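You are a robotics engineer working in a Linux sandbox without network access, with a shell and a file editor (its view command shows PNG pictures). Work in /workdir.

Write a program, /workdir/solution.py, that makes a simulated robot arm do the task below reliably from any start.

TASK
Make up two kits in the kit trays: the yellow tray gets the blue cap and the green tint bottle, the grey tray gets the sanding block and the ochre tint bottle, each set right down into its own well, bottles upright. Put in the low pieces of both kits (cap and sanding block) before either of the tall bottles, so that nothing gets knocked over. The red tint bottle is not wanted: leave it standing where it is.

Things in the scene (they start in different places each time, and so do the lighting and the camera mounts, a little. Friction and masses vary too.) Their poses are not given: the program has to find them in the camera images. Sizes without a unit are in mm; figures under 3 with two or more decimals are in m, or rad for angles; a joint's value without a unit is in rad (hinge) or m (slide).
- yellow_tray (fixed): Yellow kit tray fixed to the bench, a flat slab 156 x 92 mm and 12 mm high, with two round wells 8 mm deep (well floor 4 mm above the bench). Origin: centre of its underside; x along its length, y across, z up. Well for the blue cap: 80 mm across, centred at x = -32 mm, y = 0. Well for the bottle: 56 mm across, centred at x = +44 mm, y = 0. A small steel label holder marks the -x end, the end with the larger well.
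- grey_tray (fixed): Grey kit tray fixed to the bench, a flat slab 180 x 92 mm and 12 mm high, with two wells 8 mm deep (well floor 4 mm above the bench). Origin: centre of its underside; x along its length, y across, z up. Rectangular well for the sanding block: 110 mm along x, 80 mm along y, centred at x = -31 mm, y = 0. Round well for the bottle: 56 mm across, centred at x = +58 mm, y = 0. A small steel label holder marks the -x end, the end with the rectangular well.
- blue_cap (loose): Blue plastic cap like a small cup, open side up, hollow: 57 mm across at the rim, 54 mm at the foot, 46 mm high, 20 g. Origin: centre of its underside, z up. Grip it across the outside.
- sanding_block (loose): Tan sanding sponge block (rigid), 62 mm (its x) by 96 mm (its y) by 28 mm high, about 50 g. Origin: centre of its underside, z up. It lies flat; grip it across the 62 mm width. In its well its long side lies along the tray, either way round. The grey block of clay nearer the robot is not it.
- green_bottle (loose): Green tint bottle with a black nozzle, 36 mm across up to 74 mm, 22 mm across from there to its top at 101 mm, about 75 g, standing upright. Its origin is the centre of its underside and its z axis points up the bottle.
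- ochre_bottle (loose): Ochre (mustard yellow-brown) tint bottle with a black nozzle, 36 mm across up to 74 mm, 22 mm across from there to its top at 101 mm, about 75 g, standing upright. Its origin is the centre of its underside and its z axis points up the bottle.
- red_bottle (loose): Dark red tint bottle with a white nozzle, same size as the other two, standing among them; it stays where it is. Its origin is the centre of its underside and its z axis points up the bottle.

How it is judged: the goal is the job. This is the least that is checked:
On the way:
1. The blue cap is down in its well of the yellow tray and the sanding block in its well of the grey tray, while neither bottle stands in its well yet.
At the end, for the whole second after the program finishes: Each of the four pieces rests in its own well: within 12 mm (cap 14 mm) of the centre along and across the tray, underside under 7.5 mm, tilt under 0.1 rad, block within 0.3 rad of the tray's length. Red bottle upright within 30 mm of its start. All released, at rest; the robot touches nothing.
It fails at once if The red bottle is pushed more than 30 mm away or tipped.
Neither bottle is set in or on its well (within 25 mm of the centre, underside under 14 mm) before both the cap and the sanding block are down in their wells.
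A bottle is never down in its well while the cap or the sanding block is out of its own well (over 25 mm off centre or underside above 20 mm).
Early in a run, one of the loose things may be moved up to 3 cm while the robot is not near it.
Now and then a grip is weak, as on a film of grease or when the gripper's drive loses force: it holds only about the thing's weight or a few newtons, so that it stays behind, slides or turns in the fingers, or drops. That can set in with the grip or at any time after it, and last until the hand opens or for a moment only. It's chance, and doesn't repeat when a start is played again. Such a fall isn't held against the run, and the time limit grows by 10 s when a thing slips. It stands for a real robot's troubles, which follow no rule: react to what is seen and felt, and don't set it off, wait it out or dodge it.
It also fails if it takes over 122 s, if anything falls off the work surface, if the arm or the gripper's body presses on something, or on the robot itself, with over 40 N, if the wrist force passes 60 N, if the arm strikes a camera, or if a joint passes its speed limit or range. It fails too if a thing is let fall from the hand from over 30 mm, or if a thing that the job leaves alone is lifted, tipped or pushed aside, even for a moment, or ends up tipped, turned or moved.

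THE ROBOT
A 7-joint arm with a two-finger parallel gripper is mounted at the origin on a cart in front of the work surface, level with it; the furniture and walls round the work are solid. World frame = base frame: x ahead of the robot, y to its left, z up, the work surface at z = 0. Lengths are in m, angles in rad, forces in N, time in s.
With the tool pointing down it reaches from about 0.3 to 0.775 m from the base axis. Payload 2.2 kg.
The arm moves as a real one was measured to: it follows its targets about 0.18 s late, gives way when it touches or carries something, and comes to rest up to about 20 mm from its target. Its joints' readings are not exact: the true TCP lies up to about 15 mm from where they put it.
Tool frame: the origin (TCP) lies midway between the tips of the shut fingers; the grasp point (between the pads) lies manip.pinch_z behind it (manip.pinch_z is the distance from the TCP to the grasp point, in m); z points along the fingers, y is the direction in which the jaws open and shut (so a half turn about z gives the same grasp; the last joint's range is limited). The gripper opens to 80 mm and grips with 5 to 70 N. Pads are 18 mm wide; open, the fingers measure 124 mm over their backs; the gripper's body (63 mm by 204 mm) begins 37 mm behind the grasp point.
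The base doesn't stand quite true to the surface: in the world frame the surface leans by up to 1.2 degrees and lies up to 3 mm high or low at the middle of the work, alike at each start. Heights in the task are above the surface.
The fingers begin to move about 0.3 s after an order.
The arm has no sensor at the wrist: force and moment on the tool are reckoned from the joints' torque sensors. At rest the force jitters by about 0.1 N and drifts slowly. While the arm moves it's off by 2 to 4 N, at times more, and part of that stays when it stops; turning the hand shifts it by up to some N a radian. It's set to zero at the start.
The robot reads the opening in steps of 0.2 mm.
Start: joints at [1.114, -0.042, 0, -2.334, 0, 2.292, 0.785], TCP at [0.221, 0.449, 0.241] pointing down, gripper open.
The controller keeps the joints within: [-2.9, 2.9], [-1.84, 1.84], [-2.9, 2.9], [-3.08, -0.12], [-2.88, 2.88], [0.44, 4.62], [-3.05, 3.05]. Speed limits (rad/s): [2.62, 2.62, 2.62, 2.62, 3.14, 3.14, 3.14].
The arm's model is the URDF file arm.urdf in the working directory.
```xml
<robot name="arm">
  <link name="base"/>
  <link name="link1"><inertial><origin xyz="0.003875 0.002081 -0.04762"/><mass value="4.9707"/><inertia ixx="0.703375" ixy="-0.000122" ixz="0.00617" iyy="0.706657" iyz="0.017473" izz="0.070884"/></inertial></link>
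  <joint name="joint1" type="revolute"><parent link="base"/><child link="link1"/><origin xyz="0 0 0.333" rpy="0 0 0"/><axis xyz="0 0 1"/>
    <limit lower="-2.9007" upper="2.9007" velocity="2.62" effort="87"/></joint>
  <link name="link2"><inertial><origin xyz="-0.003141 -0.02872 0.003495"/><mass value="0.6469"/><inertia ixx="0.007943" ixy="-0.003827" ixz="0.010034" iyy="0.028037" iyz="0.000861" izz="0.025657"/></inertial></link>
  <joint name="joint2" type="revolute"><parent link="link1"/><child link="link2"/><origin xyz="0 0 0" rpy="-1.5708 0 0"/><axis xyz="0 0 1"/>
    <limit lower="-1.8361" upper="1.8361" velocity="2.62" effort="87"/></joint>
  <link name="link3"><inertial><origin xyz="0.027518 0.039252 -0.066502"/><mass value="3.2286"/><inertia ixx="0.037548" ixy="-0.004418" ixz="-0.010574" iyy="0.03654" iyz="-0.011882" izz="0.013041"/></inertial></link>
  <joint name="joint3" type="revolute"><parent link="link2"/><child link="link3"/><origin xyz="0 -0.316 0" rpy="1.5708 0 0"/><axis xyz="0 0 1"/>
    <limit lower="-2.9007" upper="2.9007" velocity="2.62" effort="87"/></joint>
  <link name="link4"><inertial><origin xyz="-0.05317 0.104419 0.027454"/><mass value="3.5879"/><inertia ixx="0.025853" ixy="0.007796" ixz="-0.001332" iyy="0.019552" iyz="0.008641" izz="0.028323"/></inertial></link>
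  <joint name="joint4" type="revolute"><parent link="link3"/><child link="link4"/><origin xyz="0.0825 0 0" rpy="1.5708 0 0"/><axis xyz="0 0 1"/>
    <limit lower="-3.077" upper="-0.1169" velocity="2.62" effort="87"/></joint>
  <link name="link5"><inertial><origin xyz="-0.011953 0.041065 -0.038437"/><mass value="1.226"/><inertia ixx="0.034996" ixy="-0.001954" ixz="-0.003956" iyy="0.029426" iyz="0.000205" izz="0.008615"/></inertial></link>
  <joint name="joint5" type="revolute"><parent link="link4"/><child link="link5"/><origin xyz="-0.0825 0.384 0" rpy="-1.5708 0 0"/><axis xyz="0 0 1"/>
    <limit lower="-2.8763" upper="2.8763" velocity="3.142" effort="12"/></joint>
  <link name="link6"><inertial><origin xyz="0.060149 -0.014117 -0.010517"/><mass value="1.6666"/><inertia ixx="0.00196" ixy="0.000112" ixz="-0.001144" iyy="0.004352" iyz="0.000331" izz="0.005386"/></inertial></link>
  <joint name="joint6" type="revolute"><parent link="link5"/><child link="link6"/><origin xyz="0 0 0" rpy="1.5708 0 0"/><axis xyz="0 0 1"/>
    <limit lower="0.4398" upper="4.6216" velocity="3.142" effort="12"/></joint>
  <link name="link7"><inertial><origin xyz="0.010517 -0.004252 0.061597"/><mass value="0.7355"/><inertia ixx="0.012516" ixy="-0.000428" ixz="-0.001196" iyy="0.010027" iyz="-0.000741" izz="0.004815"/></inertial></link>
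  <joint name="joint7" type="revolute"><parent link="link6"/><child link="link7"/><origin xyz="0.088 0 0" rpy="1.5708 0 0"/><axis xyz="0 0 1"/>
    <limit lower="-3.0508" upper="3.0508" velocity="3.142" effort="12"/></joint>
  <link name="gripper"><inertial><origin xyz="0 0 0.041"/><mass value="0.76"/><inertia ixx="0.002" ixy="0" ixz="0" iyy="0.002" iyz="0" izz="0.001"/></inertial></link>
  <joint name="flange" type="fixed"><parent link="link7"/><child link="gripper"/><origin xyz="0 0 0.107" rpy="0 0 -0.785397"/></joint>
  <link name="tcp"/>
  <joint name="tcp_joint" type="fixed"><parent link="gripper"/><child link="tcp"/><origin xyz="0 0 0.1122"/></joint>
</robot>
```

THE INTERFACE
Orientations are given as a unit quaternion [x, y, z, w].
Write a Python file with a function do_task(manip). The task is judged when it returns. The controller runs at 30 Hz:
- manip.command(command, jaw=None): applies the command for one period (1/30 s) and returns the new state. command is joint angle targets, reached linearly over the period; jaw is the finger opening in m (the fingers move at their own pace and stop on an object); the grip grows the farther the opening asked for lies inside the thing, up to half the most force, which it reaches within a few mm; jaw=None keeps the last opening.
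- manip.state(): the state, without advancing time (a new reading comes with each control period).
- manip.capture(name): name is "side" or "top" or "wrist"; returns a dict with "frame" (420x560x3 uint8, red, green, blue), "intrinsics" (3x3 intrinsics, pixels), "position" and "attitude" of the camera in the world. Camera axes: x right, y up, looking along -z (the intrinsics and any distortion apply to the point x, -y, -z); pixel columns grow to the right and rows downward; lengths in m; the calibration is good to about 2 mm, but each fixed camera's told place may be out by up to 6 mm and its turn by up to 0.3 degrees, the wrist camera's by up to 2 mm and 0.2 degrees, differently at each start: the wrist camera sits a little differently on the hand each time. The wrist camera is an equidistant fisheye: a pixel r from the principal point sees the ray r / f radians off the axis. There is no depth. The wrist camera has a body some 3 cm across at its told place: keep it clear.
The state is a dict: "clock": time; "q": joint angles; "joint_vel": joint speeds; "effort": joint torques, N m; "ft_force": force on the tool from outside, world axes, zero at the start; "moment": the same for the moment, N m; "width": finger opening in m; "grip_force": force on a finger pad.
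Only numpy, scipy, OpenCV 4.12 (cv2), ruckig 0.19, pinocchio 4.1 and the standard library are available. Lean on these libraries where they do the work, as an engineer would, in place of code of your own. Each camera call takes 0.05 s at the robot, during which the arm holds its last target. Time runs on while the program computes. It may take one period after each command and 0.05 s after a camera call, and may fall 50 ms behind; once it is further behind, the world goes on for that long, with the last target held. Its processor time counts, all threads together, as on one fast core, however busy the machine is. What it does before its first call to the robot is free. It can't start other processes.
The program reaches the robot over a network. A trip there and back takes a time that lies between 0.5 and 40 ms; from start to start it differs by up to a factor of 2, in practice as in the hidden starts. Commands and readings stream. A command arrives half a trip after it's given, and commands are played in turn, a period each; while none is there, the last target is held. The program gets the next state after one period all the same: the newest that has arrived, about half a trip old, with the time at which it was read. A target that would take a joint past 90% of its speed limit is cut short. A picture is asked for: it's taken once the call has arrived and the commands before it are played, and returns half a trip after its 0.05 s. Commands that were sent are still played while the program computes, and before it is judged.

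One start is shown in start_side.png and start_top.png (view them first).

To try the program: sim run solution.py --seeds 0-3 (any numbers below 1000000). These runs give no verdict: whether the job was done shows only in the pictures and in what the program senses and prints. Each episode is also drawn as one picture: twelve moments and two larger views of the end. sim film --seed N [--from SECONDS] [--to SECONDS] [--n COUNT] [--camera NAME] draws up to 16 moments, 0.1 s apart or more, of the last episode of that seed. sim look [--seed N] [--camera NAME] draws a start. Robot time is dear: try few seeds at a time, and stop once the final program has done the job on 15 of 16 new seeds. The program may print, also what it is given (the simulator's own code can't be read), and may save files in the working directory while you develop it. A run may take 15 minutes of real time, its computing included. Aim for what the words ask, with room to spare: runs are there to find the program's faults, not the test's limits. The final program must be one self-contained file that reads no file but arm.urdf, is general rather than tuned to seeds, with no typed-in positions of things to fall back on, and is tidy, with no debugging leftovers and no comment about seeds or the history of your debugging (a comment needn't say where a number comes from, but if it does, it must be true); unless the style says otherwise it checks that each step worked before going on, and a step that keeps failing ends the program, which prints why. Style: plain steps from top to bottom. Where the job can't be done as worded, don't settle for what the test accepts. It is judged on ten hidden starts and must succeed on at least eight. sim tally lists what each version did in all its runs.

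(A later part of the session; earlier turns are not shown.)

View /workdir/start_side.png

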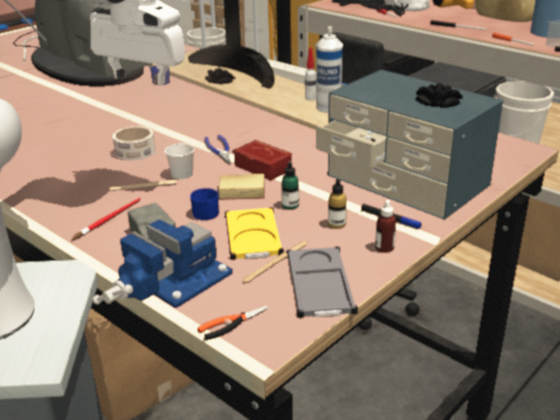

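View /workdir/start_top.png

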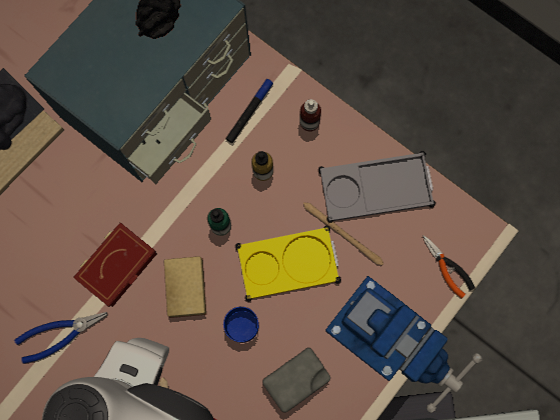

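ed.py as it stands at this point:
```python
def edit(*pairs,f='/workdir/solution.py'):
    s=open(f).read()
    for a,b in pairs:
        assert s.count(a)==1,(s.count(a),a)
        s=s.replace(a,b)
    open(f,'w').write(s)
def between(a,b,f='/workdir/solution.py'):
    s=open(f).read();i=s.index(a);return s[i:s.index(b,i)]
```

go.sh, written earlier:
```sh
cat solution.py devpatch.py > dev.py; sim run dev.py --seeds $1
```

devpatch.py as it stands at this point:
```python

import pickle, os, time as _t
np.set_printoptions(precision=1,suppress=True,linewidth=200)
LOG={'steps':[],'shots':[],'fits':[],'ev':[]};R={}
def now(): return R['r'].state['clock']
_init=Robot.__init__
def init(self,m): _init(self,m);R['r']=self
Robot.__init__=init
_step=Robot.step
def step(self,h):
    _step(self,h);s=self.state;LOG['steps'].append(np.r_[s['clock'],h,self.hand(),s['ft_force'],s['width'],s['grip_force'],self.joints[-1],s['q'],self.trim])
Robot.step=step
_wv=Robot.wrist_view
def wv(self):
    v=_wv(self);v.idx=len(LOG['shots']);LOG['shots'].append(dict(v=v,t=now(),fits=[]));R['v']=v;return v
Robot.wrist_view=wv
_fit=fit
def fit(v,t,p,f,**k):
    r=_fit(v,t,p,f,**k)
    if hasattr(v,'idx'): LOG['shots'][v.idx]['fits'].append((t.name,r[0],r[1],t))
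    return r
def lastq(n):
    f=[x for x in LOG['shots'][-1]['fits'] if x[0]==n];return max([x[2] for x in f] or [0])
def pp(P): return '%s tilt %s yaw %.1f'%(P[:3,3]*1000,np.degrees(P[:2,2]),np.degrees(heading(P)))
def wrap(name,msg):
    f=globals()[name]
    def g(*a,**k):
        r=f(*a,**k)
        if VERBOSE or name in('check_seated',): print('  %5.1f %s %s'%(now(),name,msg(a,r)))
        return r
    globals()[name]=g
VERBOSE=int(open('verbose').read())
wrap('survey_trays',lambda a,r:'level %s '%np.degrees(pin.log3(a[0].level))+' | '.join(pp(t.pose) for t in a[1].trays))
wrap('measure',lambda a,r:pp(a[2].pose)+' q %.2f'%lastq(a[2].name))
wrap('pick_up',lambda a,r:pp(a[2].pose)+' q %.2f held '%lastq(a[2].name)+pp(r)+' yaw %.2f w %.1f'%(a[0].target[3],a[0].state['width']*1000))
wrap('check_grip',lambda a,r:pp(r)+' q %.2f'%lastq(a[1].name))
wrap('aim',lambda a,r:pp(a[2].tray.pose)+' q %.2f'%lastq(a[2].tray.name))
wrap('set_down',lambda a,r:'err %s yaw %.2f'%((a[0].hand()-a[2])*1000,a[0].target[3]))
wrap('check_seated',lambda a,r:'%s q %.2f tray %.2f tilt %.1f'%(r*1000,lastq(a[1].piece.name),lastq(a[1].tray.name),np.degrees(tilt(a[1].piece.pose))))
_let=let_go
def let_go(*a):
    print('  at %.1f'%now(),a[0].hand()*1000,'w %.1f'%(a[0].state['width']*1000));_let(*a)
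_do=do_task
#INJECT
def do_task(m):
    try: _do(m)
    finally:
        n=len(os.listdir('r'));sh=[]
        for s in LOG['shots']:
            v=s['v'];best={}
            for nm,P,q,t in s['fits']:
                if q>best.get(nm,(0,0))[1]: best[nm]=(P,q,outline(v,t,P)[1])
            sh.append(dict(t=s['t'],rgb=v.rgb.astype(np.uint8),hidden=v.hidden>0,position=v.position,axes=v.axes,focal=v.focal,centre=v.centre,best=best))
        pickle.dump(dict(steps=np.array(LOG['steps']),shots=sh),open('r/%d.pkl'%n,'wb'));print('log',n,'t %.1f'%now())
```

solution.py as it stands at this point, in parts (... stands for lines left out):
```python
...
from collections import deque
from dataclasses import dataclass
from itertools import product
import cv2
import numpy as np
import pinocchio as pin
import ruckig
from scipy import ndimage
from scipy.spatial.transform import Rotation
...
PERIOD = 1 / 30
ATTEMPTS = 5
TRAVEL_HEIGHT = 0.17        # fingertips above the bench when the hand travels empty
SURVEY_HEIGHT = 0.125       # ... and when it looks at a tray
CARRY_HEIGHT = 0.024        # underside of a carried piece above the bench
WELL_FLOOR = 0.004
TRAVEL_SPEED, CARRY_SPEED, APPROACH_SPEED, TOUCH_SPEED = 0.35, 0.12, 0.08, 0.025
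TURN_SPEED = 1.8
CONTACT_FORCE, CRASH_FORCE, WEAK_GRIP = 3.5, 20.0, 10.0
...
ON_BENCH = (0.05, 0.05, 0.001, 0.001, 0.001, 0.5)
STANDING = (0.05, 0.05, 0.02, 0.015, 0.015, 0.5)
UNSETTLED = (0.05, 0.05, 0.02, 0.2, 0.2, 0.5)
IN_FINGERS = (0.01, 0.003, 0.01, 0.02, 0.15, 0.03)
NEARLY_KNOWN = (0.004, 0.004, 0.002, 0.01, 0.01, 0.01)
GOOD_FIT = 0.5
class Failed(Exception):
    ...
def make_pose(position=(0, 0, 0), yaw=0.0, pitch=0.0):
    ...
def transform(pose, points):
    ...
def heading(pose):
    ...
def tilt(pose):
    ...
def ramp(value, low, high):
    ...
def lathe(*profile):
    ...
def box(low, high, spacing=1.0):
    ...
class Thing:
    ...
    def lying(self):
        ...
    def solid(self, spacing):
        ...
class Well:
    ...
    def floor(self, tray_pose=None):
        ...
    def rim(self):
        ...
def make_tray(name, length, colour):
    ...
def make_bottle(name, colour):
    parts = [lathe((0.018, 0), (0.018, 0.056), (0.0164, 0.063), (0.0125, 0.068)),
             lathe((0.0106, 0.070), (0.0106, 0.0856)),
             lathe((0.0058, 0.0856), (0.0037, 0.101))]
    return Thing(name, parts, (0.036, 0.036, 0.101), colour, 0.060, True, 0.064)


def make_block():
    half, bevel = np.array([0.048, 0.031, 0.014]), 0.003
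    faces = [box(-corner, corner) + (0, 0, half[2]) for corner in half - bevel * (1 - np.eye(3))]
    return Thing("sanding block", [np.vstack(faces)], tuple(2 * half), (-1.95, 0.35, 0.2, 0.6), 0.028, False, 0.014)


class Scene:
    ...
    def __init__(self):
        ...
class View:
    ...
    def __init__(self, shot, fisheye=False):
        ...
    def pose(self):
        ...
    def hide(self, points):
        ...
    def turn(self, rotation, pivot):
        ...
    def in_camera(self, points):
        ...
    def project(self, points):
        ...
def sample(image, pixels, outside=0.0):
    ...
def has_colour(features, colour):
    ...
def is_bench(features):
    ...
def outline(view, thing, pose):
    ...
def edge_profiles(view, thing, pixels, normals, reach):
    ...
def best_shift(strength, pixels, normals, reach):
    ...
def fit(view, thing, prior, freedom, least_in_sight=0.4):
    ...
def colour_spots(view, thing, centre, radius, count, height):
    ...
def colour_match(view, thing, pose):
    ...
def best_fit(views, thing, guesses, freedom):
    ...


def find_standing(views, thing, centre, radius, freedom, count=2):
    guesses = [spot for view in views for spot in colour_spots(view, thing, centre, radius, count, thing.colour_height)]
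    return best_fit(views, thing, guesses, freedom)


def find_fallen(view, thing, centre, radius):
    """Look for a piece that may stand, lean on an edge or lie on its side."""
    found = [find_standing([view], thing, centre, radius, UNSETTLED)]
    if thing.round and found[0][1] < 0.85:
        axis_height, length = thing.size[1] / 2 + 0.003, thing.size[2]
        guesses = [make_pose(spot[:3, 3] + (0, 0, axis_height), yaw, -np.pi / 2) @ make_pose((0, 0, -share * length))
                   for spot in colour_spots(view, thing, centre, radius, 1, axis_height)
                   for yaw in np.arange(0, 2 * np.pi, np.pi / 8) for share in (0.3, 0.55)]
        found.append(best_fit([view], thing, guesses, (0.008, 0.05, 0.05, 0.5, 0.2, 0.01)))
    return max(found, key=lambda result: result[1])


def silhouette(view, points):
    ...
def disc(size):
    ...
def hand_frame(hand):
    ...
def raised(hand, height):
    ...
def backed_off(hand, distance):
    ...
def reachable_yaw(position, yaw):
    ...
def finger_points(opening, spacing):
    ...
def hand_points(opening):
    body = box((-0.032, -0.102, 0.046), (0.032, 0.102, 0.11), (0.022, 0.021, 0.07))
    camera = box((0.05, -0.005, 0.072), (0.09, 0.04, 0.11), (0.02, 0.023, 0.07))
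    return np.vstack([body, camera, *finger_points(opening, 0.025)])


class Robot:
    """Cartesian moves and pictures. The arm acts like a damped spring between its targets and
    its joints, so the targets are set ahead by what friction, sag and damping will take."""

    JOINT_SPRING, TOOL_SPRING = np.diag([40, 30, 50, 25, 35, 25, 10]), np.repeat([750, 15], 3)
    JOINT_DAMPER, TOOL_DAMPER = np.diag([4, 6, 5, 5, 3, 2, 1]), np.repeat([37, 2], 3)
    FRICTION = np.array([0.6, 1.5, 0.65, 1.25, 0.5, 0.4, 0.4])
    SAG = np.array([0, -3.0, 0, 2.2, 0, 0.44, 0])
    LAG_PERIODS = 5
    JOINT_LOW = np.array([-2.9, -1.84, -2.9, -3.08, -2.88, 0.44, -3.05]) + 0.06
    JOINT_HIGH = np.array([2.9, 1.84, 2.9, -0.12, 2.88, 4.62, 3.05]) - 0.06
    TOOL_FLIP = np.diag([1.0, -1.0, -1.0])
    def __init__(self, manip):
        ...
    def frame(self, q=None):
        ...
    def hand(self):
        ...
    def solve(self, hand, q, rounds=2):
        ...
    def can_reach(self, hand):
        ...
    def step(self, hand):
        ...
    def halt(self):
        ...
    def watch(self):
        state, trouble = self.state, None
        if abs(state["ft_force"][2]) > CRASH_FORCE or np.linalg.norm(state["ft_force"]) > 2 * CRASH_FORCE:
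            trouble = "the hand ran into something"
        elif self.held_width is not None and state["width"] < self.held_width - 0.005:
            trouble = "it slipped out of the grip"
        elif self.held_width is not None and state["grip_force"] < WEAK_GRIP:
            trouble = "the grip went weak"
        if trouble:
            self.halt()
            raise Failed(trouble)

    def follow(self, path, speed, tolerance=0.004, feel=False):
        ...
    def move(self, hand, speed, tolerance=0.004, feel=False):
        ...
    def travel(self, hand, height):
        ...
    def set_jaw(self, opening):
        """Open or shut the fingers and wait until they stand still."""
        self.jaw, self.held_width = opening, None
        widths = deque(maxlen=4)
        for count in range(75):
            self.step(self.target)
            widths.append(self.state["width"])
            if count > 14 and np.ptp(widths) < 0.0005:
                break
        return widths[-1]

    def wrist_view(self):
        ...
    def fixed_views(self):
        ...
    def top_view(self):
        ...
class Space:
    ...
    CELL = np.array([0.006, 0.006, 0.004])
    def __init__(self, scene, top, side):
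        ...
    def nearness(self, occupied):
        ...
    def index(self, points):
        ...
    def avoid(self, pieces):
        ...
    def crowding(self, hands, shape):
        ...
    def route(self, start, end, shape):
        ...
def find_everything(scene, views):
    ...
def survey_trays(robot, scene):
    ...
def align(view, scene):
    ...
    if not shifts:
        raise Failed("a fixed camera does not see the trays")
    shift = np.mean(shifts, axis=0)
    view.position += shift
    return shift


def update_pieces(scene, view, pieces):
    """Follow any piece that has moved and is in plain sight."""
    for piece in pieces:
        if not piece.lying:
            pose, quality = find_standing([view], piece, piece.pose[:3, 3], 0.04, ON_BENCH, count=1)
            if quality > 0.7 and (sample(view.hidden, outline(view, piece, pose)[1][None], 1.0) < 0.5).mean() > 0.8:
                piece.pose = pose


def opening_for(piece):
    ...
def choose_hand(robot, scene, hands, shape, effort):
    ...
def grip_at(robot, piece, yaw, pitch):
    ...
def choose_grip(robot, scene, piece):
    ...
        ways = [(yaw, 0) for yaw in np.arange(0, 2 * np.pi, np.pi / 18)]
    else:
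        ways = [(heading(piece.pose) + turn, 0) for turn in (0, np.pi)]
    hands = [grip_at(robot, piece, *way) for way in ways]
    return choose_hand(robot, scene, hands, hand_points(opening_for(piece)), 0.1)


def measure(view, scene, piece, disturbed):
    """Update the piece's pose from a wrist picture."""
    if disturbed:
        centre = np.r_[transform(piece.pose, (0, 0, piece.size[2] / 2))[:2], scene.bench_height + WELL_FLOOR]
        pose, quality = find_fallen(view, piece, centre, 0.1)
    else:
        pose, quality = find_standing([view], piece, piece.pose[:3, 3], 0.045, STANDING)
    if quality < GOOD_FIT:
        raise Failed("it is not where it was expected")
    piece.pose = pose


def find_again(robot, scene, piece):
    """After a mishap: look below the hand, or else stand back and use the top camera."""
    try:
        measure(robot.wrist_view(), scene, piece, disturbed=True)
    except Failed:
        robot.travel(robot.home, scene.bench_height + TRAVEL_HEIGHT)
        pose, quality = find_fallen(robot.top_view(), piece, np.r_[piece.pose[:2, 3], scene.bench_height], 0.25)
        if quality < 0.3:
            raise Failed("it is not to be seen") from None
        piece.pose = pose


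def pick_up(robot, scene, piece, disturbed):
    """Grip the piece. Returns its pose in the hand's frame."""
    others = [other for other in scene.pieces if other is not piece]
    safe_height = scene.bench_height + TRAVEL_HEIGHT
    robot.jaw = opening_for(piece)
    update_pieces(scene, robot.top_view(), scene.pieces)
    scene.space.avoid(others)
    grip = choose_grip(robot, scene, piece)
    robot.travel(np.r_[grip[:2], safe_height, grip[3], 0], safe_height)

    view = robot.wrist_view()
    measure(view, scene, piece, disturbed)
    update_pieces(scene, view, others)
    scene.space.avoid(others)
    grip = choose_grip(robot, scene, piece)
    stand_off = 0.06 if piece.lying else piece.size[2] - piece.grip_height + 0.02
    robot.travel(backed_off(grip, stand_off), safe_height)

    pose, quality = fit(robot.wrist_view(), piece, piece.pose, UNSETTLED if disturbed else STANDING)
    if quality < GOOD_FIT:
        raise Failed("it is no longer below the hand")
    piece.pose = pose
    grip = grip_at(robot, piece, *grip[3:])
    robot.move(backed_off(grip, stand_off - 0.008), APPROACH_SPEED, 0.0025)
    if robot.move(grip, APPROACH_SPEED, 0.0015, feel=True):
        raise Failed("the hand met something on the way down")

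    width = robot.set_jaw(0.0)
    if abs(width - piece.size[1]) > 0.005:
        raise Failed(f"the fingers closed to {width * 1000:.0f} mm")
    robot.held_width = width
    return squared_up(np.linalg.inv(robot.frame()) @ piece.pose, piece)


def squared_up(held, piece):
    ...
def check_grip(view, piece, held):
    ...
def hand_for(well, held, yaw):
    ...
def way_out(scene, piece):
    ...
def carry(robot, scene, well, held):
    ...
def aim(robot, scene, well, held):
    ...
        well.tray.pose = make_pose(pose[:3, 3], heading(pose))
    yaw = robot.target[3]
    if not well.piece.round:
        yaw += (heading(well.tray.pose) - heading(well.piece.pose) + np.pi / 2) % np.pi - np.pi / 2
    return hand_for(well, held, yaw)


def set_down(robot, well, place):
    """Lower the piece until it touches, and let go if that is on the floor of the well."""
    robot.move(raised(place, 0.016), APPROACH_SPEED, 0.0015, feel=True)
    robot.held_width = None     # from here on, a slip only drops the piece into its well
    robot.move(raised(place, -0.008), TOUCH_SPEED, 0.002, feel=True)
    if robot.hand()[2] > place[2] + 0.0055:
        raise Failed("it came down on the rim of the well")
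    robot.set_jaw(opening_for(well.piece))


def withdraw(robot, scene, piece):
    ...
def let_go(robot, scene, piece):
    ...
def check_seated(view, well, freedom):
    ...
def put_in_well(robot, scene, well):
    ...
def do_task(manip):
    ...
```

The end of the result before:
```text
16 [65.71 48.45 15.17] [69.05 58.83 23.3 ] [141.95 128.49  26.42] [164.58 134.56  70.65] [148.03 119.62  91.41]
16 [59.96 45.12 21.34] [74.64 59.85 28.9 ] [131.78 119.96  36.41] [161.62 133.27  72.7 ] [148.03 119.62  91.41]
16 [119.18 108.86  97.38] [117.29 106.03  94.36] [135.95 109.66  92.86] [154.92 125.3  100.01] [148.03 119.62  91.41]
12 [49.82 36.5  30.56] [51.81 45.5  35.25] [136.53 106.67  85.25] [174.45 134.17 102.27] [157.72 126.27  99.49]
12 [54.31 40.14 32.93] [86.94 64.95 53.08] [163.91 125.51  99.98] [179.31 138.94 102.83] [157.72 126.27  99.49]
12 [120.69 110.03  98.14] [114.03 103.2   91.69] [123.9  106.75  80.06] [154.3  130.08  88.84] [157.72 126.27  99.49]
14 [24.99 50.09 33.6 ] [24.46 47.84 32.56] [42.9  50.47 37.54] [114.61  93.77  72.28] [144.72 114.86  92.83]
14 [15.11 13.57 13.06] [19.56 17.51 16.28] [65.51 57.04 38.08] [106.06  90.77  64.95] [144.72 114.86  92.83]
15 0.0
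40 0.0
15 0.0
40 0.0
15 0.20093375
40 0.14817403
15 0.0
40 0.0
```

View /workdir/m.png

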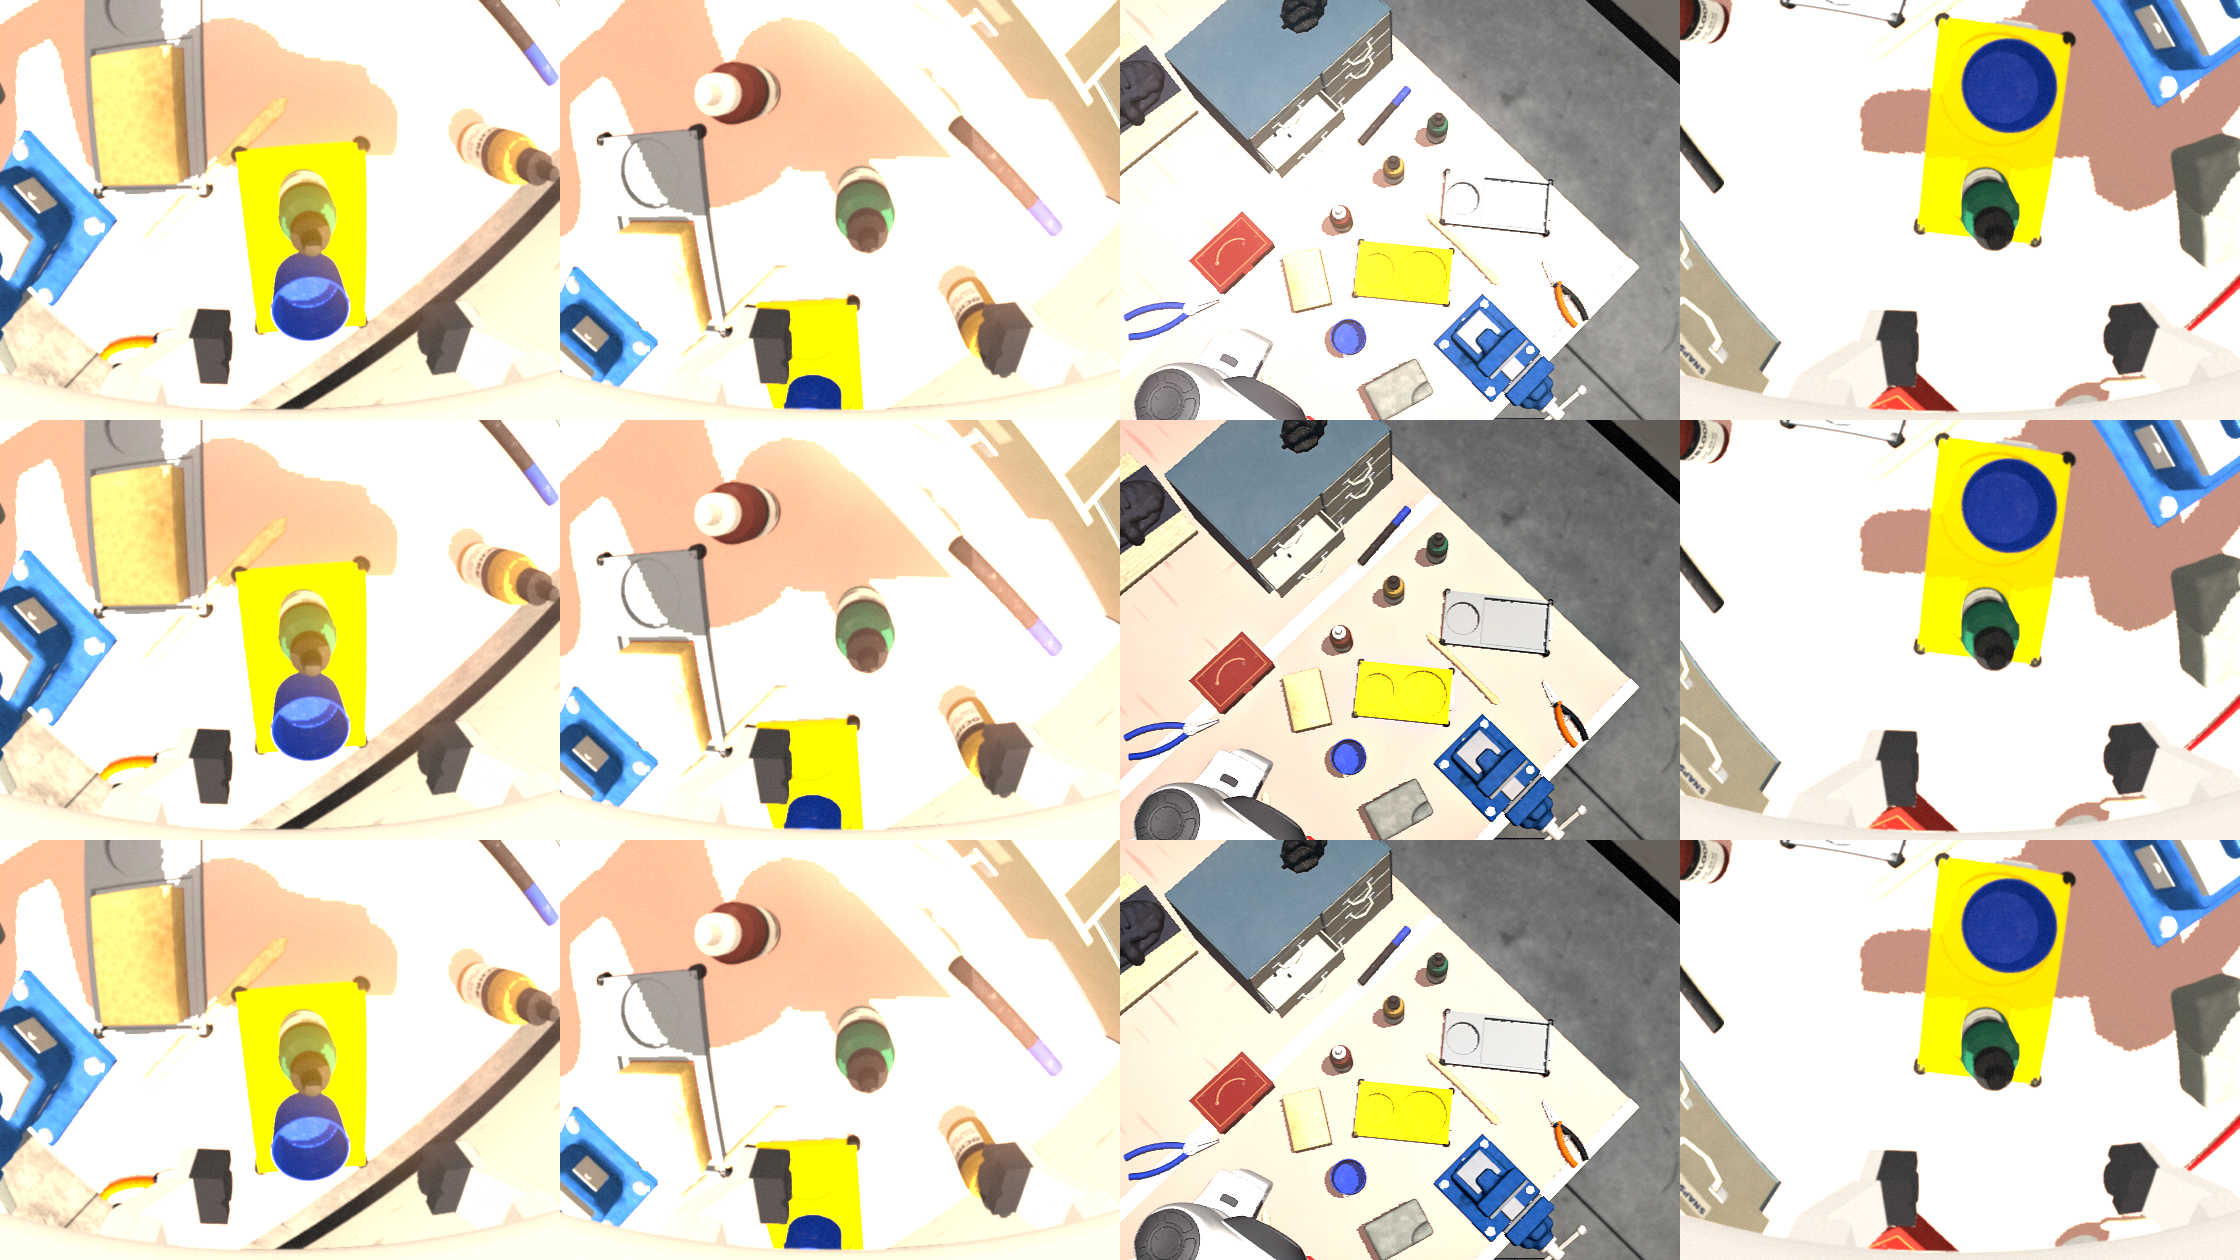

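```bash
cd /workdir; python3 - <<'E'
from ed import *
edit(("LAG_PERIODS = 5","LAG_PERIODS = 6"),("True, 0.064)","True, 0.065)"),("False, 0.014)","False, 0.015)"),
('''state["width"] < self.held_width - 0.005:
            trouble = "it slipped out of the grip"''','''abs(state["width"] - self.held_width) > 0.0005:
            trouble = "it slipped in the fingers"'''),
('''        self.jaw, self.held_width = opening, None
''','''        least_wait = 3 if opening == self.jaw else 14
        self.jaw, self.held_width = opening, None
'''),("count > 14 and np.ptp(widths) < 0.0005","count > least_wait and np.ptp(widths) < 0.0003"),
('''def find_fallen(''','''def find_by_shape(view, thing, guess, freedom):
    """Search round a guess by outline alone, for when flare has spoilt the colour."""
    guesses = [make_pose((x, y, 0)) @ guess for x, y in product(np.linspace(-0.03, 0.03, 5), repeat=2)]
    return max((fit(view, thing, guess, freedom, 0.6) for guess in guesses), key=lambda result: result[1])


def find_fallen('''),
("    if thing.round and found[0][1] < 0.85:","    if thing.round and found[0][1] < 0.9:"),
(between("def measure(","def pick_up"),'''def measure(view, scene, piece, disturbed):
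    """Update the piece's pose from a wrist picture."""
    for other in scene.pieces:
        if other is not piece:
            view.hide(transform(other.pose, np.vstack(other.parts)))
    if disturbed:
        pose, quality = find_fallen(view, piece, middle_of(scene, piece), 0.1)
    else:
        pose, quality = find_standing([view], piece, piece.pose[:3, 3], 0.045, STANDING)
    if quality < 0.7:
        by_shape = find_by_shape(view, piece, piece.pose, UNSETTLED if disturbed else STANDING)
        if by_shape[1] > max(quality, 0.65):
            pose, quality = by_shape
    if quality < GOOD_FIT:
        raise Failed("it is not where it was expected")
    piece.pose = pose


def middle_of(scene, piece):
    return np.r_[transform(piece.pose, (0, 0, piece.size[2] / 2))[:2], scene.bench_height + WELL_FLOOR]


def find_again(robot, scene, piece, view):
    """After a mishap: look below the hand, or else stand back and use the top camera."""
    try:
        measure(view, scene, piece, disturbed=True)
    except Failed:
        robot.travel(robot.home, scene.bench_height + TRAVEL_HEIGHT)
        pose, quality = find_fallen(robot.top_view(), piece, middle_of(scene, piece), 0.25)
        if quality < 0.3:
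            raise Failed(f"the {piece.name} is not to be seen") from None
        piece.pose = pose


'''),
('''    measure(view, scene, piece, disturbed)
    update_pieces(scene, view, others)
''','''    update_pieces(view, others)
    measure(view, scene, piece, disturbed)
'''),("def update_pieces(scene, view","def update_pieces(view"),("update_pieces(scene, robot.top_view(), scene.pieces)","update_pieces(robot.top_view(), others if disturbed else scene.pieces)"),
(between("def set_down","def do_task"),'''def set_down(robot, piece, place):
    """Lower the piece until it touches, and let go if that is on the floor of the well."""
    robot.move(raised(place, 0.016), APPROACH_SPEED, 0.002, feel=True)
    robot.held_width = None     # from here on, a slip only drops the piece into its well
    robot.move(raised(place, -0.008), TOUCH_SPEED, 0.002, feel=True)
    if robot.hand()[2] > place[2] + 0.0055:
        raise Failed("it came down on the rim of the well")
    robot.set_jaw(opening_for(piece))


def put_down_here(robot, scene, piece):
    """After a mishap: lower whatever is still in the fingers before opening them."""
    if robot.set_jaw(0.0) > 0.01:
        lowest = scene.bench_height + (0.008 if abs(robot.target[4]) > 0.2 else piece.grip_height - 0.006)
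        robot.move(raised(robot.target, lowest - robot.target[2]), 2 * TOUCH_SPEED, feel=True)
    piece.pose = make_pose(np.r_[robot.target[:2], scene.bench_height], robot.target[3])
    robot.set_jaw(opening_for(piece))


def withdraw(robot, scene):
    """Back the open hand off and rise to the safe height."""
    if abs(robot.target[4]) > 0.2:
        robot.move(backed_off(robot.target, 0.05), APPROACH_SPEED)
    height = scene.bench_height + TRAVEL_HEIGHT
    robot.travel(np.r_[robot.target[:2], height, robot.target[3], 0], height)


def is_seated(view, well):
    """Whether the picture shows the piece upright and within the walls of its well."""
    piece = well.piece
    tray_pose, quality = fit(view, well.tray, well.tray.pose, NEARLY_KNOWN)
    floor = well.floor(tray_pose if quality > GOOD_FIT else None)
    pose, quality = fit(view, piece, floor, SEATED, least_in_sight=0.7)
    points = piece.solid(0.01)
    footprint = transform(np.linalg.inv(floor) @ pose, points[points[:, 2] == 0])[:, :2]
    spread = np.linalg.norm(footprint / well.size * 2, 2 if piece.round else np.inf, axis=1).max()
    if quality < 0.6 or spread > 0.99 or tilt(pose) > 0.09:
        return False
    piece.pose = pose
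    return True


def put_in_well(robot, scene, well):
    piece = well.piece
    for attempt in range(1, ATTEMPTS + 1):
        try:
            held = pick_up(robot, scene, piece, disturbed=attempt > 1)
            carry(robot, scene, well, held)
            set_down(robot, piece, aim(robot, scene, well, held))
        except Failed as reason:
            print(f"{piece.name}, attempt {attempt}: {reason}")
            if robot.jaw == 0:
                put_down_here(robot, scene, piece)
        withdraw(robot, scene)
        view = robot.wrist_view()
        if is_seated(view, well):
            print(f"{piece.name}: seated in the {well.tray.name}")
            return
        find_again(robot, scene, piece, view)
    raise Failed(f"the {piece.name} is not in its well after {ATTEMPTS} attempts")


'''))
edit((between("wrap('check_seated'","def SEAT",'devpatch.py'),"wrap('is_seated',lambda a,r:'%s %s q %.2f tray %.2f tilt %.1f'%(r,SEAT(a[1]).round(1),lastq(a[1].piece.name),lastq(a[1].tray.name),np.degrees(tilt(a[1].piece.pose))))\n"),("('check_seated',)","('is_seated',)"),
("_let=let_go\ndef let_go","_let=put_down_here\ndef put_down_here"),f='devpatch.py')
E
echo 0 > verbose; sh go.sh 3-8
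```

```text
seed 3: ran (71.54 s, 1.97 s of it while the program computed)
  peaks (forces smoothed over 0.04 s; joint_speed as a share of its limit): {'wrist_N': 14.62, 'joint_speed': 0.56}
  printed:
       21.1 is_seated True [-1.4 -0.7 -1. ] q 0.99 tray 0.98 tilt 1.1
    blue cap: seated in the yellow tray
    sanding block, attempt 1: the grip went weak
      at 29.8 [ 376.9  263.7   43.6 2043.1  -11.5] w 61.9
       32.8 is_seated False [89.3 58.3 -3.8] q 0.50 tray 0.73 tilt 0.0
       43.4 is_seated True [-0.6 -4.1 -0.9] q 1.00 tray 0.85 tilt 0.2
    sanding block: seated in the grey tray
       56.3 is_seated True [-2.5 -1.5 -0.6] q 0.99 tray 0.89 tilt 2.2
    green bottle: seated in the yellow tray
       70.2 is_seated True [-0.4  0.3 -1.4] q 0.97 tray 0.77 tilt 2.1
    ochre bottle: seated in the grey tray
    Both kits are made up.
    log 7 t 70.2
seed 4: ran (70.98 s, 1.86 s of it while the program computed)
  peaks (forces smoothed over 0.04 s; joint_speed as a share of its limit): {'wrist_N': 9.9, 'joint_speed': 0.63}
  printed:
       20.5 is_seated True [-2.6  0.7 -0.3] q 0.99 tray 0.85 tilt 0.3
    sanding block: seated in the grey tray
       36.5 is_seated True [-0.1  0.1 -0.3] q 1.00 tray 0.95 tilt 0.5
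    blue cap: seated in the yellow tray
    ochre bottle, attempt 1: the grip went weak
      at 43.2 [ 614.6  237.2   68.2 4013.9    1.4] w 35.8
       46.3 is_seated False [128.2 -31.3  -3.7] q 0.00 tray 0.00 tilt 0.0
       56.6 is_seated True [-2.7  0.1 -0.1] q 0.88 tray 0.80 tilt 0.8
    ochre bottle: seated in the grey tray
       69.6 is_seated True [-0.6 -0.4 -0.3] q 0.92 tray 0.94 tilt 1.2
    green bottle: seated in the yellow tray
    Both kits are made up.
    log 6 t 69.6
seed 5: ran (63.29 s, 1.98 s of it while the program computed)
  peaks (forces smoothed over 0.04 s; joint_speed as a share of its limit): {'wrist_N': 9.44, 'joint_speed': 0.62}
  printed:
    blue cap, attempt 1: the hand ran into something
      at 18.0 [ 560.2   32.2   21.7 1047.3   17.7] w 55.2
       21.0 is_seated True [-0.6  0.3 -1.4] q 0.99 tray 0.94 tilt 0.8
    blue cap: seated in the yellow tray
       34.4 is_seated True [-1.6  0.  -0.5] q 1.00 tray 0.87 tilt 0.1
    sanding block: seated in the grey tray
       47.8 is_seated True [ 9.4 -0.1  0.3] q 1.00 tray 0.88 tilt 1.3
    green bottle: seated in the yellow tray
       61.9 is_seated True [-1.1  0.5  0.4] q 0.96 tray 0.82 tilt 1.1
    ochre bottle: seated in the grey tray
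    Both kits are made up.
    log 4 t 61.9
seed 6: ran (62.42 s, 1.39 s of it while the program computed)
  peaks (forces smoothed over 0.04 s; joint_speed as a share of its limit): {'wrist_N': 9.53, 'joint_speed': 0.46}
  printed:
       21.0 is_seated True [-2.5 -0.2 -0.7] q 0.99 tray 0.88 tilt 0.1
    sanding block: seated in the grey tray
    blue cap, attempt 1: the hand ran into something
      at 32.3 [ 447.5  182.    22.7 4189.4  -13.9] w 55.2
       35.9 is_seated True [ 1.  -0.5 -1.5] q 1.00 tray 0.95 tilt 0.6
    blue cap: seated in the yellow tray
       48.2 is_seated True [-0.3  0.  -0.3] q 0.98 tray 0.81 tilt 1.1
    ochre bottle: seated in the grey tray
       61.1 is_seated True [-0.3 -0.3 -0.6] q 1.00 tray 0.95 tilt 1.2
    green bottle: seated in the yellow tray
    Both kits are made up.
    log 5 t 61.1
seed 7: ran (63.07 s, 1.54 s of it while the program computed)
  peaks (forces smoothed over 0.04 s; joint_speed as a share of its limit): {'wrist_N': 8.15, 'joint_speed': 0.54}
  printed:
       21.0 is_seated True [ 2.3 -0.2 -0.7] q 1.00 tray 0.99 tilt 0.7
    blue cap: seated in the yellow tray
       36.2 is_seated True [-1.1  0.5 -0.5] q 0.99 tray 0.86 tilt 0.1
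    sanding block: seated in the grey tray
       48.4 is_seated True [ 0.6 -1.3  0.1] q 1.00 tray 0.93 tilt 1.1
    green bottle: seated in the yellow tray
       61.7 is_seated True [-1.   0.4  0.9] q 0.96 tray 0.83 tilt 1.0
    ochre bottle: seated in the grey tray
    Both kits are made up.
    log 8 t 61.7
seed 8: ran (62.04 s, 1.48 s of it while the program computed)
  peaks (forces smoothed over 0.04 s; joint_speed as a share of its limit): {'wrist_N': 9.71, 'joint_speed': 0.6}
  printed:
       22.1 is_seated True [-2.2 -0.3 -0.7] q 1.00 tray 0.87 tilt 0.1
    sanding block: seated in the grey tray
       35.7 is_seated True [-0.3 -0.4 -0.8] q 1.00 tray 0.99 tilt 0.8
    blue cap: seated in the yellow tray
       49.1 is_seated True [-2.5  0.9 -0.6] q 0.98 tray 0.80 tilt 1.0
    ochre bottle: seated in the grey tray
       60.7 is_seated True [-0.3 -0.2 -0.9] q 1.00 tray 0.96 tilt 1.6
    green bottle: seated in the yellow tray
    Both kits are made up.
    log 9 t 60.7
seed 3 drawn, picture: /workdir/pics/film_17_3.png
seed 4 drawn, picture: /workdir/pics/film_17_4.png
seed 5 drawn, picture: /workdir/pics/film_17_5.png
seed 6 drawn, picture: /workdir/pics/film_17_6.png
seed 7 drawn, picture: /workdir/pics/film_17_7.png
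seed 8 drawn, picture: /workdir/pics/film_17_8.png
6 run
```

```bash
cd /workdir; python3 - <<'E'
import pickle,numpy as np
np.set_printoptions(precision=1,suppress=True,linewidth=200)
for n,a,b in ((4,17.6,18.5),(4,44,47),(7,29.3,31)):
    S=pickle.load(open('r/%d.pkl'%n,'rb'))['steps'];m=(S[:,0]>a)&(S[:,0]<b)
    for r in S[m][::1 if b<20 else 3]: print('%.2f'%r[0],r[1:6]*1000,r[6:11]*1000,r[11:14],(r[14]*1000).round(1),r[15].round(1))
    print()
E
python3 show.py 4 36 49
```

View /workdir/m.png

```text
17.62 [ 560.9   32.    24.7 1047.2   16.7] [ 559.9   32.1   29.3 1048.4   18.5] [ 0.4 -0.4 -0.1] 55.2 35.0
17.66 [ 560.9   32.    23.8 1047.2   16.7] [ 559.8   32.1   28.4 1048.2   18.5] [ 0.9 -0.6 -0.3] 55.2 35.0
17.69 [ 560.9   32.    23.  1047.2   16.7] [ 559.7   32.1   27.5 1048.1   18.6] [ 0.8 -0.7 -0.3] 55.2 35.0
17.73 [ 560.9   32.    22.2 1047.2   16.7] [ 559.7   32.1   26.7 1048.    18.6] [ 1.  -0.8  0.3] 55.2 35.0
17.76 [ 560.9   32.    21.3 1047.2   16.7] [ 559.7   32.    25.8 1047.9   18.5] [ 0.7 -0.4 -0.7] 55.2 35.0
17.79 [ 560.9   32.    20.5 1047.2   16.7] [ 559.7   32.    24.9 1047.8   18.4] [ 1.1 -1.  -0.1] 55.2 35.0
17.82 [ 560.9   32.    19.7 1047.2   16.7] [ 559.8   32.    24.  1047.8   18.4] [ 0.2 -0.5 -0.8] 55.2 35.0
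17.86 [ 560.9   32.    18.8 1047.2   16.7] [ 559.8   32.    23.2 1047.7   18.3] [ 0.9 -0.9 -1.1] 55.2 35.0
17.89 [ 560.9   32.    18.  1047.2   16.7] [ 559.9   32.    22.3 1047.6   18.2] [ 1.8 -1.1 -0.3] 55.2 35.0
17.93 [ 560.9   32.    17.2 1047.2   16.7] [ 560.    32.    21.5 1047.6   18. ] [-7.1  0.8 20.3] 55.2 34.7
17.96 [ 560.    32.    21.5 1047.6   18. ] [ 560.2   32.2   21.7 1047.3   17.7] [1.1 0.4 1.4] 55.2 35.0
17.99 [ 560.    32.    21.5 1047.6   18. ] [ 560.3   32.2   21.7 1047.1   17.6] [-1.2  0.2  5.4] 55.2 34.9
18.02 [ 560.    32.    21.5 1047.6   18. ] [ 560.3   32.2   21.7 1047.    17.6] [-1.  -0.1  4.4] 55.2 34.9
18.06 [ 560.    32.    21.5 1047.6   18. ] [ 560.4   32.2   21.7 1047.    17.5] [ 0.8 -0.6  0.6] 55.2 35.0
18.09 [ 560.    32.    21.5 1047.6   18. ] [ 560.4   32.2   21.8 1047.    17.4] [ 1.1 -0.8  0.5] 55.2 35.0
18.12 [ 560.    32.    21.5 1047.6   18. ] [ 560.4   32.2   21.8 1047.    17.4] [ 1.3 -0.6  0.1] 55.2 35.0
18.16 [ 560.    32.    21.5 1047.6   18. ] [ 560.4   32.2   21.8 1047.    17.3] [ 0.9 -0.7  0.1] 55.2 35.0
18.19 [ 560.    32.    21.5 1047.6   18. ] [ 560.5   32.2   21.8 1047.    17.3] [ 0.9 -0.6  0.1] 55.2 35.0
18.23 [ 560.    32.    21.4 1047.6   18. ] [ 560.5   32.2   21.8 1047.    17.3] [ 0.8 -0.7  0.2] 55.2 35.0
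18.26 [ 560.    32.    21.1 1047.6   18. ] [ 560.5   32.2   21.8 1047.    17.3] [ 0.9 -0.6  0.1] 55.2 35.0
18.29 [ 560.    32.    20.8 1047.6   18. ] [ 560.5   32.2   21.8 1047.    17.3] [ 0.8 -0.6  0.2] 55.2 35.0
18.32 [ 560.    32.    20.2 1047.6   18. ] [ 560.5   32.2   21.8 1047.    17.3] [ 0.8 -0.6  0.1] 55.2 35.0
18.36 [ 560.    32.    19.6 1047.6   18. ] [ 560.5   32.2   21.8 1047.    17.3] [ 0.8 -0.4 -0.1] 55.2 35.0
18.39 [ 560.    32.    18.8 1047.6   18. ] [ 560.5   32.2   21.8 1047.    17.2] [ 0.7 -0.5  0.1] 55.2 35.0
18.43 [ 560.    32.    18.  1047.6   18. ] [ 560.5   32.2   21.7 1047.    17.1] [-0.1 -0.3  2.1] 55.2 34.9
18.46 [ 560.    32.    17.2 1047.6   18. ] [ 560.5   32.2   21.7 1047.    17.1] [-0.  -0.1  1.7] 55.2 34.9
18.49 [ 560.    32.    16.4 1047.6   18. ] [ 560.5   32.2   21.7 1047.    17.1] [-0.2 -0.2  2.1] 55.2 34.9

44.03 [  569.2   114.     85.2 -1745.3   -35.2] [  568.9   106.1    88.5 -1743.1   -21. ] [ 3.  -6.4 -0.8] 35.3 35.0
44.13 [  569.1   115.3    84.7 -1745.3   -39.3] [  568.8   108.1    87.2 -1742.4   -29. ] [ 4.4 -6.5 -1.2] 35.3 35.0
44.23 [  569.1   115.4    84.6 -1745.3   -39.6] [  568.7   110.8    86.  -1741.9   -34.5] [ 3.6 -6.  -0.7] 35.3 35.0
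44.33 [  569.1   115.4    84.6 -1745.3   -39.6] [  568.6   112.9    85.  -1741.    -37. ] [ 3.5 -6.3  0.6] 35.3 35.0
44.43 [  569.1   115.4    84.6 -1745.3   -39.6] [  568.7   114.4    84.4 -1740.5   -37.6] [ 3.6 -6.  -0.8] 35.3 35.0
44.53 [  569.1   115.4    84.4 -1745.3   -39.6] [  568.8   115.5    84.1 -1740.5   -38. ] [ 3.3 -6.2 -0.3] 35.3 35.0
44.63 [  569.1   115.4    83.6 -1745.3   -39.6] [  569.    116.1    84.  -1741.    -38.5] [ 3.4 -5.6 -0.4] 35.3 35.0
44.73 [  569.1   115.4    82.1 -1745.3   -39.6] [  569.2   116.3    83.7 -1741.7   -39. ] [ 3.9 -5.9 -1.2] 35.3 35.0
44.83 [  569.1   115.4    79.8 -1745.3   -39.6] [  569.2   116.2    83.1 -1742.4   -39.8] [ 3.8 -6.  -0.5] 35.3 35.0
44.93 [  569.1   115.4    77.3 -1745.3   -39.6] [  569.1   116.1    81.9 -1743.1   -41. ] [ 3.6 -5.1 -0.6] 35.3 35.0
45.03 [  569.1   115.4    74.8 -1745.3   -39.6] [  568.8   115.9    80.2 -1743.8   -42.2] [ 3.1 -5.7 -0.4] 35.3 35.0
45.13 [  569.1   115.4    72.3 -1745.3   -39.6] [  568.7   115.7    78.1 -1744.3   -42.7] [ 4.  -5.3  0.6] 35.3 35.0
45.23 [  569.1   115.4    69.8 -1745.3   -39.6] [  568.7   115.5    75.5 -1744.7   -42.5] [ 3.5 -5.3 -0.9] 35.3 35.0
45.33 [  569.1   115.4    67.3 -1745.3   -39.6] [  568.7   115.4    72.6 -1745.    -42.2] [ 2.7 -5.7 -1.2] 35.3 35.0
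45.43 [  569.1   115.4    64.9 -1745.3   -39.6] [  568.9   115.1    70.6 -1744.9   -41.9] [ 0.4 -6.6  4.6] 35.3 34.9
45.53 [  568.9   115.1    70.6 -1744.9   -41.9] [  569.    115.2    70.7 -1745.    -41.5] [ 0.8 -6.5  4.5] 35.3 34.9
45.63 [  568.9   115.1    70.6 -1744.9   -41.9] [  568.8   115.2    70.8 -1745.    -41.5] [ 2.6 -6.4  1.4] 35.3 35.0
45.73 [  568.9   115.1    70.6 -1744.9   -41.9] [  568.8   115.2    70.8 -1745.    -41.5] [ 2.9 -6.4  1.5] 35.3 35.0
45.83 [  568.9   115.1    70.6 -1744.9   -41.9] [  568.8   115.2    70.8 -1745.    -41.5] [ 3.7 -6.   0. ] 37.9 0.0
45.93 [  568.9   115.1    70.6 -1744.9   -41.9] [  568.7   115.2    70.7 -1745.    -41.4] [ 3.3 -5.7  0.3] 46.8 0.0
46.03 [  568.9   115.1    70.6 -1744.9   -41.9] [  568.7   115.2    70.6 -1745.    -41.3] [ 3.1 -6.   0.3] 56.6 0.0
46.13 [  568.9   115.1    70.6 -1744.9   -41.9] [  568.7   115.2    70.5 -1744.9   -41.1] [ 2.8 -6.   0.3] 61.4 0.0
46.23 [  568.9   115.1    70.6 -1744.9   -41.9] [  568.7   115.2    70.5 -1744.9   -41. ] [ 3.1 -6.   0.6] 61.9 0.0
46.33 [  568.9   115.1    71.  -1744.9   -41.9] [  568.7   115.2    70.5 -1744.6   -41. ] [ 3.2 -6.   0.6] 61.9 0.0
46.43 [  568.9   115.1    76.  -1744.9   -41.9] [  568.8   115.2    70.6 -1744.2   -41.1] [ 3.3 -6.3  0.1] 61.9 0.0
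46.53 [  568.9   115.1    90.9 -1744.9   -41.9] [  568.8   115.3    72.8 -1744.    -40.3] [ 3.7 -5.4 -0.5] 61.9 0.0
46.63 [  568.9   115.1   114.2 -1744.9   -41.9] [  568.    115.3    80.4 -1744.    -40.7] [ 2.9 -5.6 -1.3] 61.9 0.0
46.73 [  568.9   115.1   139.4 -1744.9   -41.9] [  567.6   115.5    94.7 -1744.1   -42.7] [ 2.9 -5.3 -1.6] 61.9 0.0
46.83 [  568.9   115.1   159.5 -1744.9   -41.9] [  567.4   115.5   114.2 -1744.8   -45.7] [ 3.  -5.3  1.1] 61.9 0.0
46.93 [  568.9   115.1   169.7 -1744.9   -41.9] [  568.    115.4   135.5 -1745.8   -49. ] [ 4.  -4.5  0.8] 61.9 0.0

29.32 [ 365.8  293.1   41.9 2253.4   -8.7] [ 362.9  316.    43.6 2374.4   -8.8] [-2.3 -0.2 -1.8] 61.7 35.0
29.43 [ 368.9  282.3   41.9 2181.    -9.4] [ 363.8  304.8   43.7 2296.2   -9.6] [-2.   0.7 -2.4] 61.7 35.0
29.52 [ 372.9  271.6   41.9 2112.7  -10.1] [ 366.2  293.3   43.8 2221.9  -10.2] [-2.  -0.1 -1.2] 61.7 35.0
29.62 [ 377.5  261.2   41.9 2048.4  -10.7] [ 369.6  282.    43.8 2151.6  -10.7] [-0.6  0.2 -1.6] 61.7 35.0
29.73 [ 382.8  251.    41.9 1987.4  -11.4] [ 373.8  270.9   43.7 2085.2  -11.2] [-1.7 -0.2 -2.1] 61.9 19.7
29.82 [ 375.3  267.2   43.6 2064.   -11.4] [ 378.5  260.1   43.5 2022.5  -11.7] [-2.1 -0.4 -2. ] 61.7 35.1
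29.93 [ 375.3  267.2   43.6 2064.   -11.4] [ 381.2  255.    43.5 2011.6   -9.9] [ 0.1 -1.9 -1.4] 61.7 35.0
30.02 [ 375.3  267.2   43.6 2064.   -11.4] [ 377.7  260.1   43.3 2031.4  -10.6] [-1.5  0.4 -0.4] 61.7 35.0
30.12 [ 375.3  267.2   42.9 2064.   -11.4] [ 373.7  266.    43.2 2049.4  -13. ] [-1.7 -0.1 -1.3] 61.7 35.0
30.23 [ 375.3  267.2   40.7 2064.   -11.4] [ 372.1  269.4   43.5 2061.1  -13.7] [-1.5  0.4 -2.3] 61.7 35.0
30.32 [ 375.3  267.2   37.1 2064.   -11.4] [ 372.7  271.1   43.2 2067.6  -13.5] [-1.  -0.7 -2.2] 61.7 35.0
30.43 [ 375.3  267.2   32.4 2064.   -11.4] [ 374.1  271.2   41.4 2070.3  -13.1] [-1.1 -0.9 -1. ] 61.7 35.0
30.52 [ 375.3  267.2   27.4 2064.   -11.4] [ 375.4  270.4   38.  2071.   -12.6] [-2.1  0.1 -2. ] 61.7 35.0
30.62 [ 375.3  267.2   22.4 2064.   -11.4] [ 376.2  269.5   33.5 2071.2  -12.2] [-5.2 -6.5 14.8] 61.7 35.0
30.73 [ 376.5  268.9   33.  2071.1  -12.1] [ 376.5  269.1   33.1 2072.   -13.1] [-6.9 -3.9 12.8] 61.7 35.0
30.82 [ 376.5  268.9   33.  2071.1  -12.1] [ 376.7  269.4   33.6 2072.2  -13.8] [-2.1  0.2  0.8] 61.7 35.0
30.93 [ 376.5  268.9   33.  2071.1  -12.1] [ 376.7  269.4   33.7 2072.3  -13.8] [-1.9 -0.   0.8] 61.7 35.0
```

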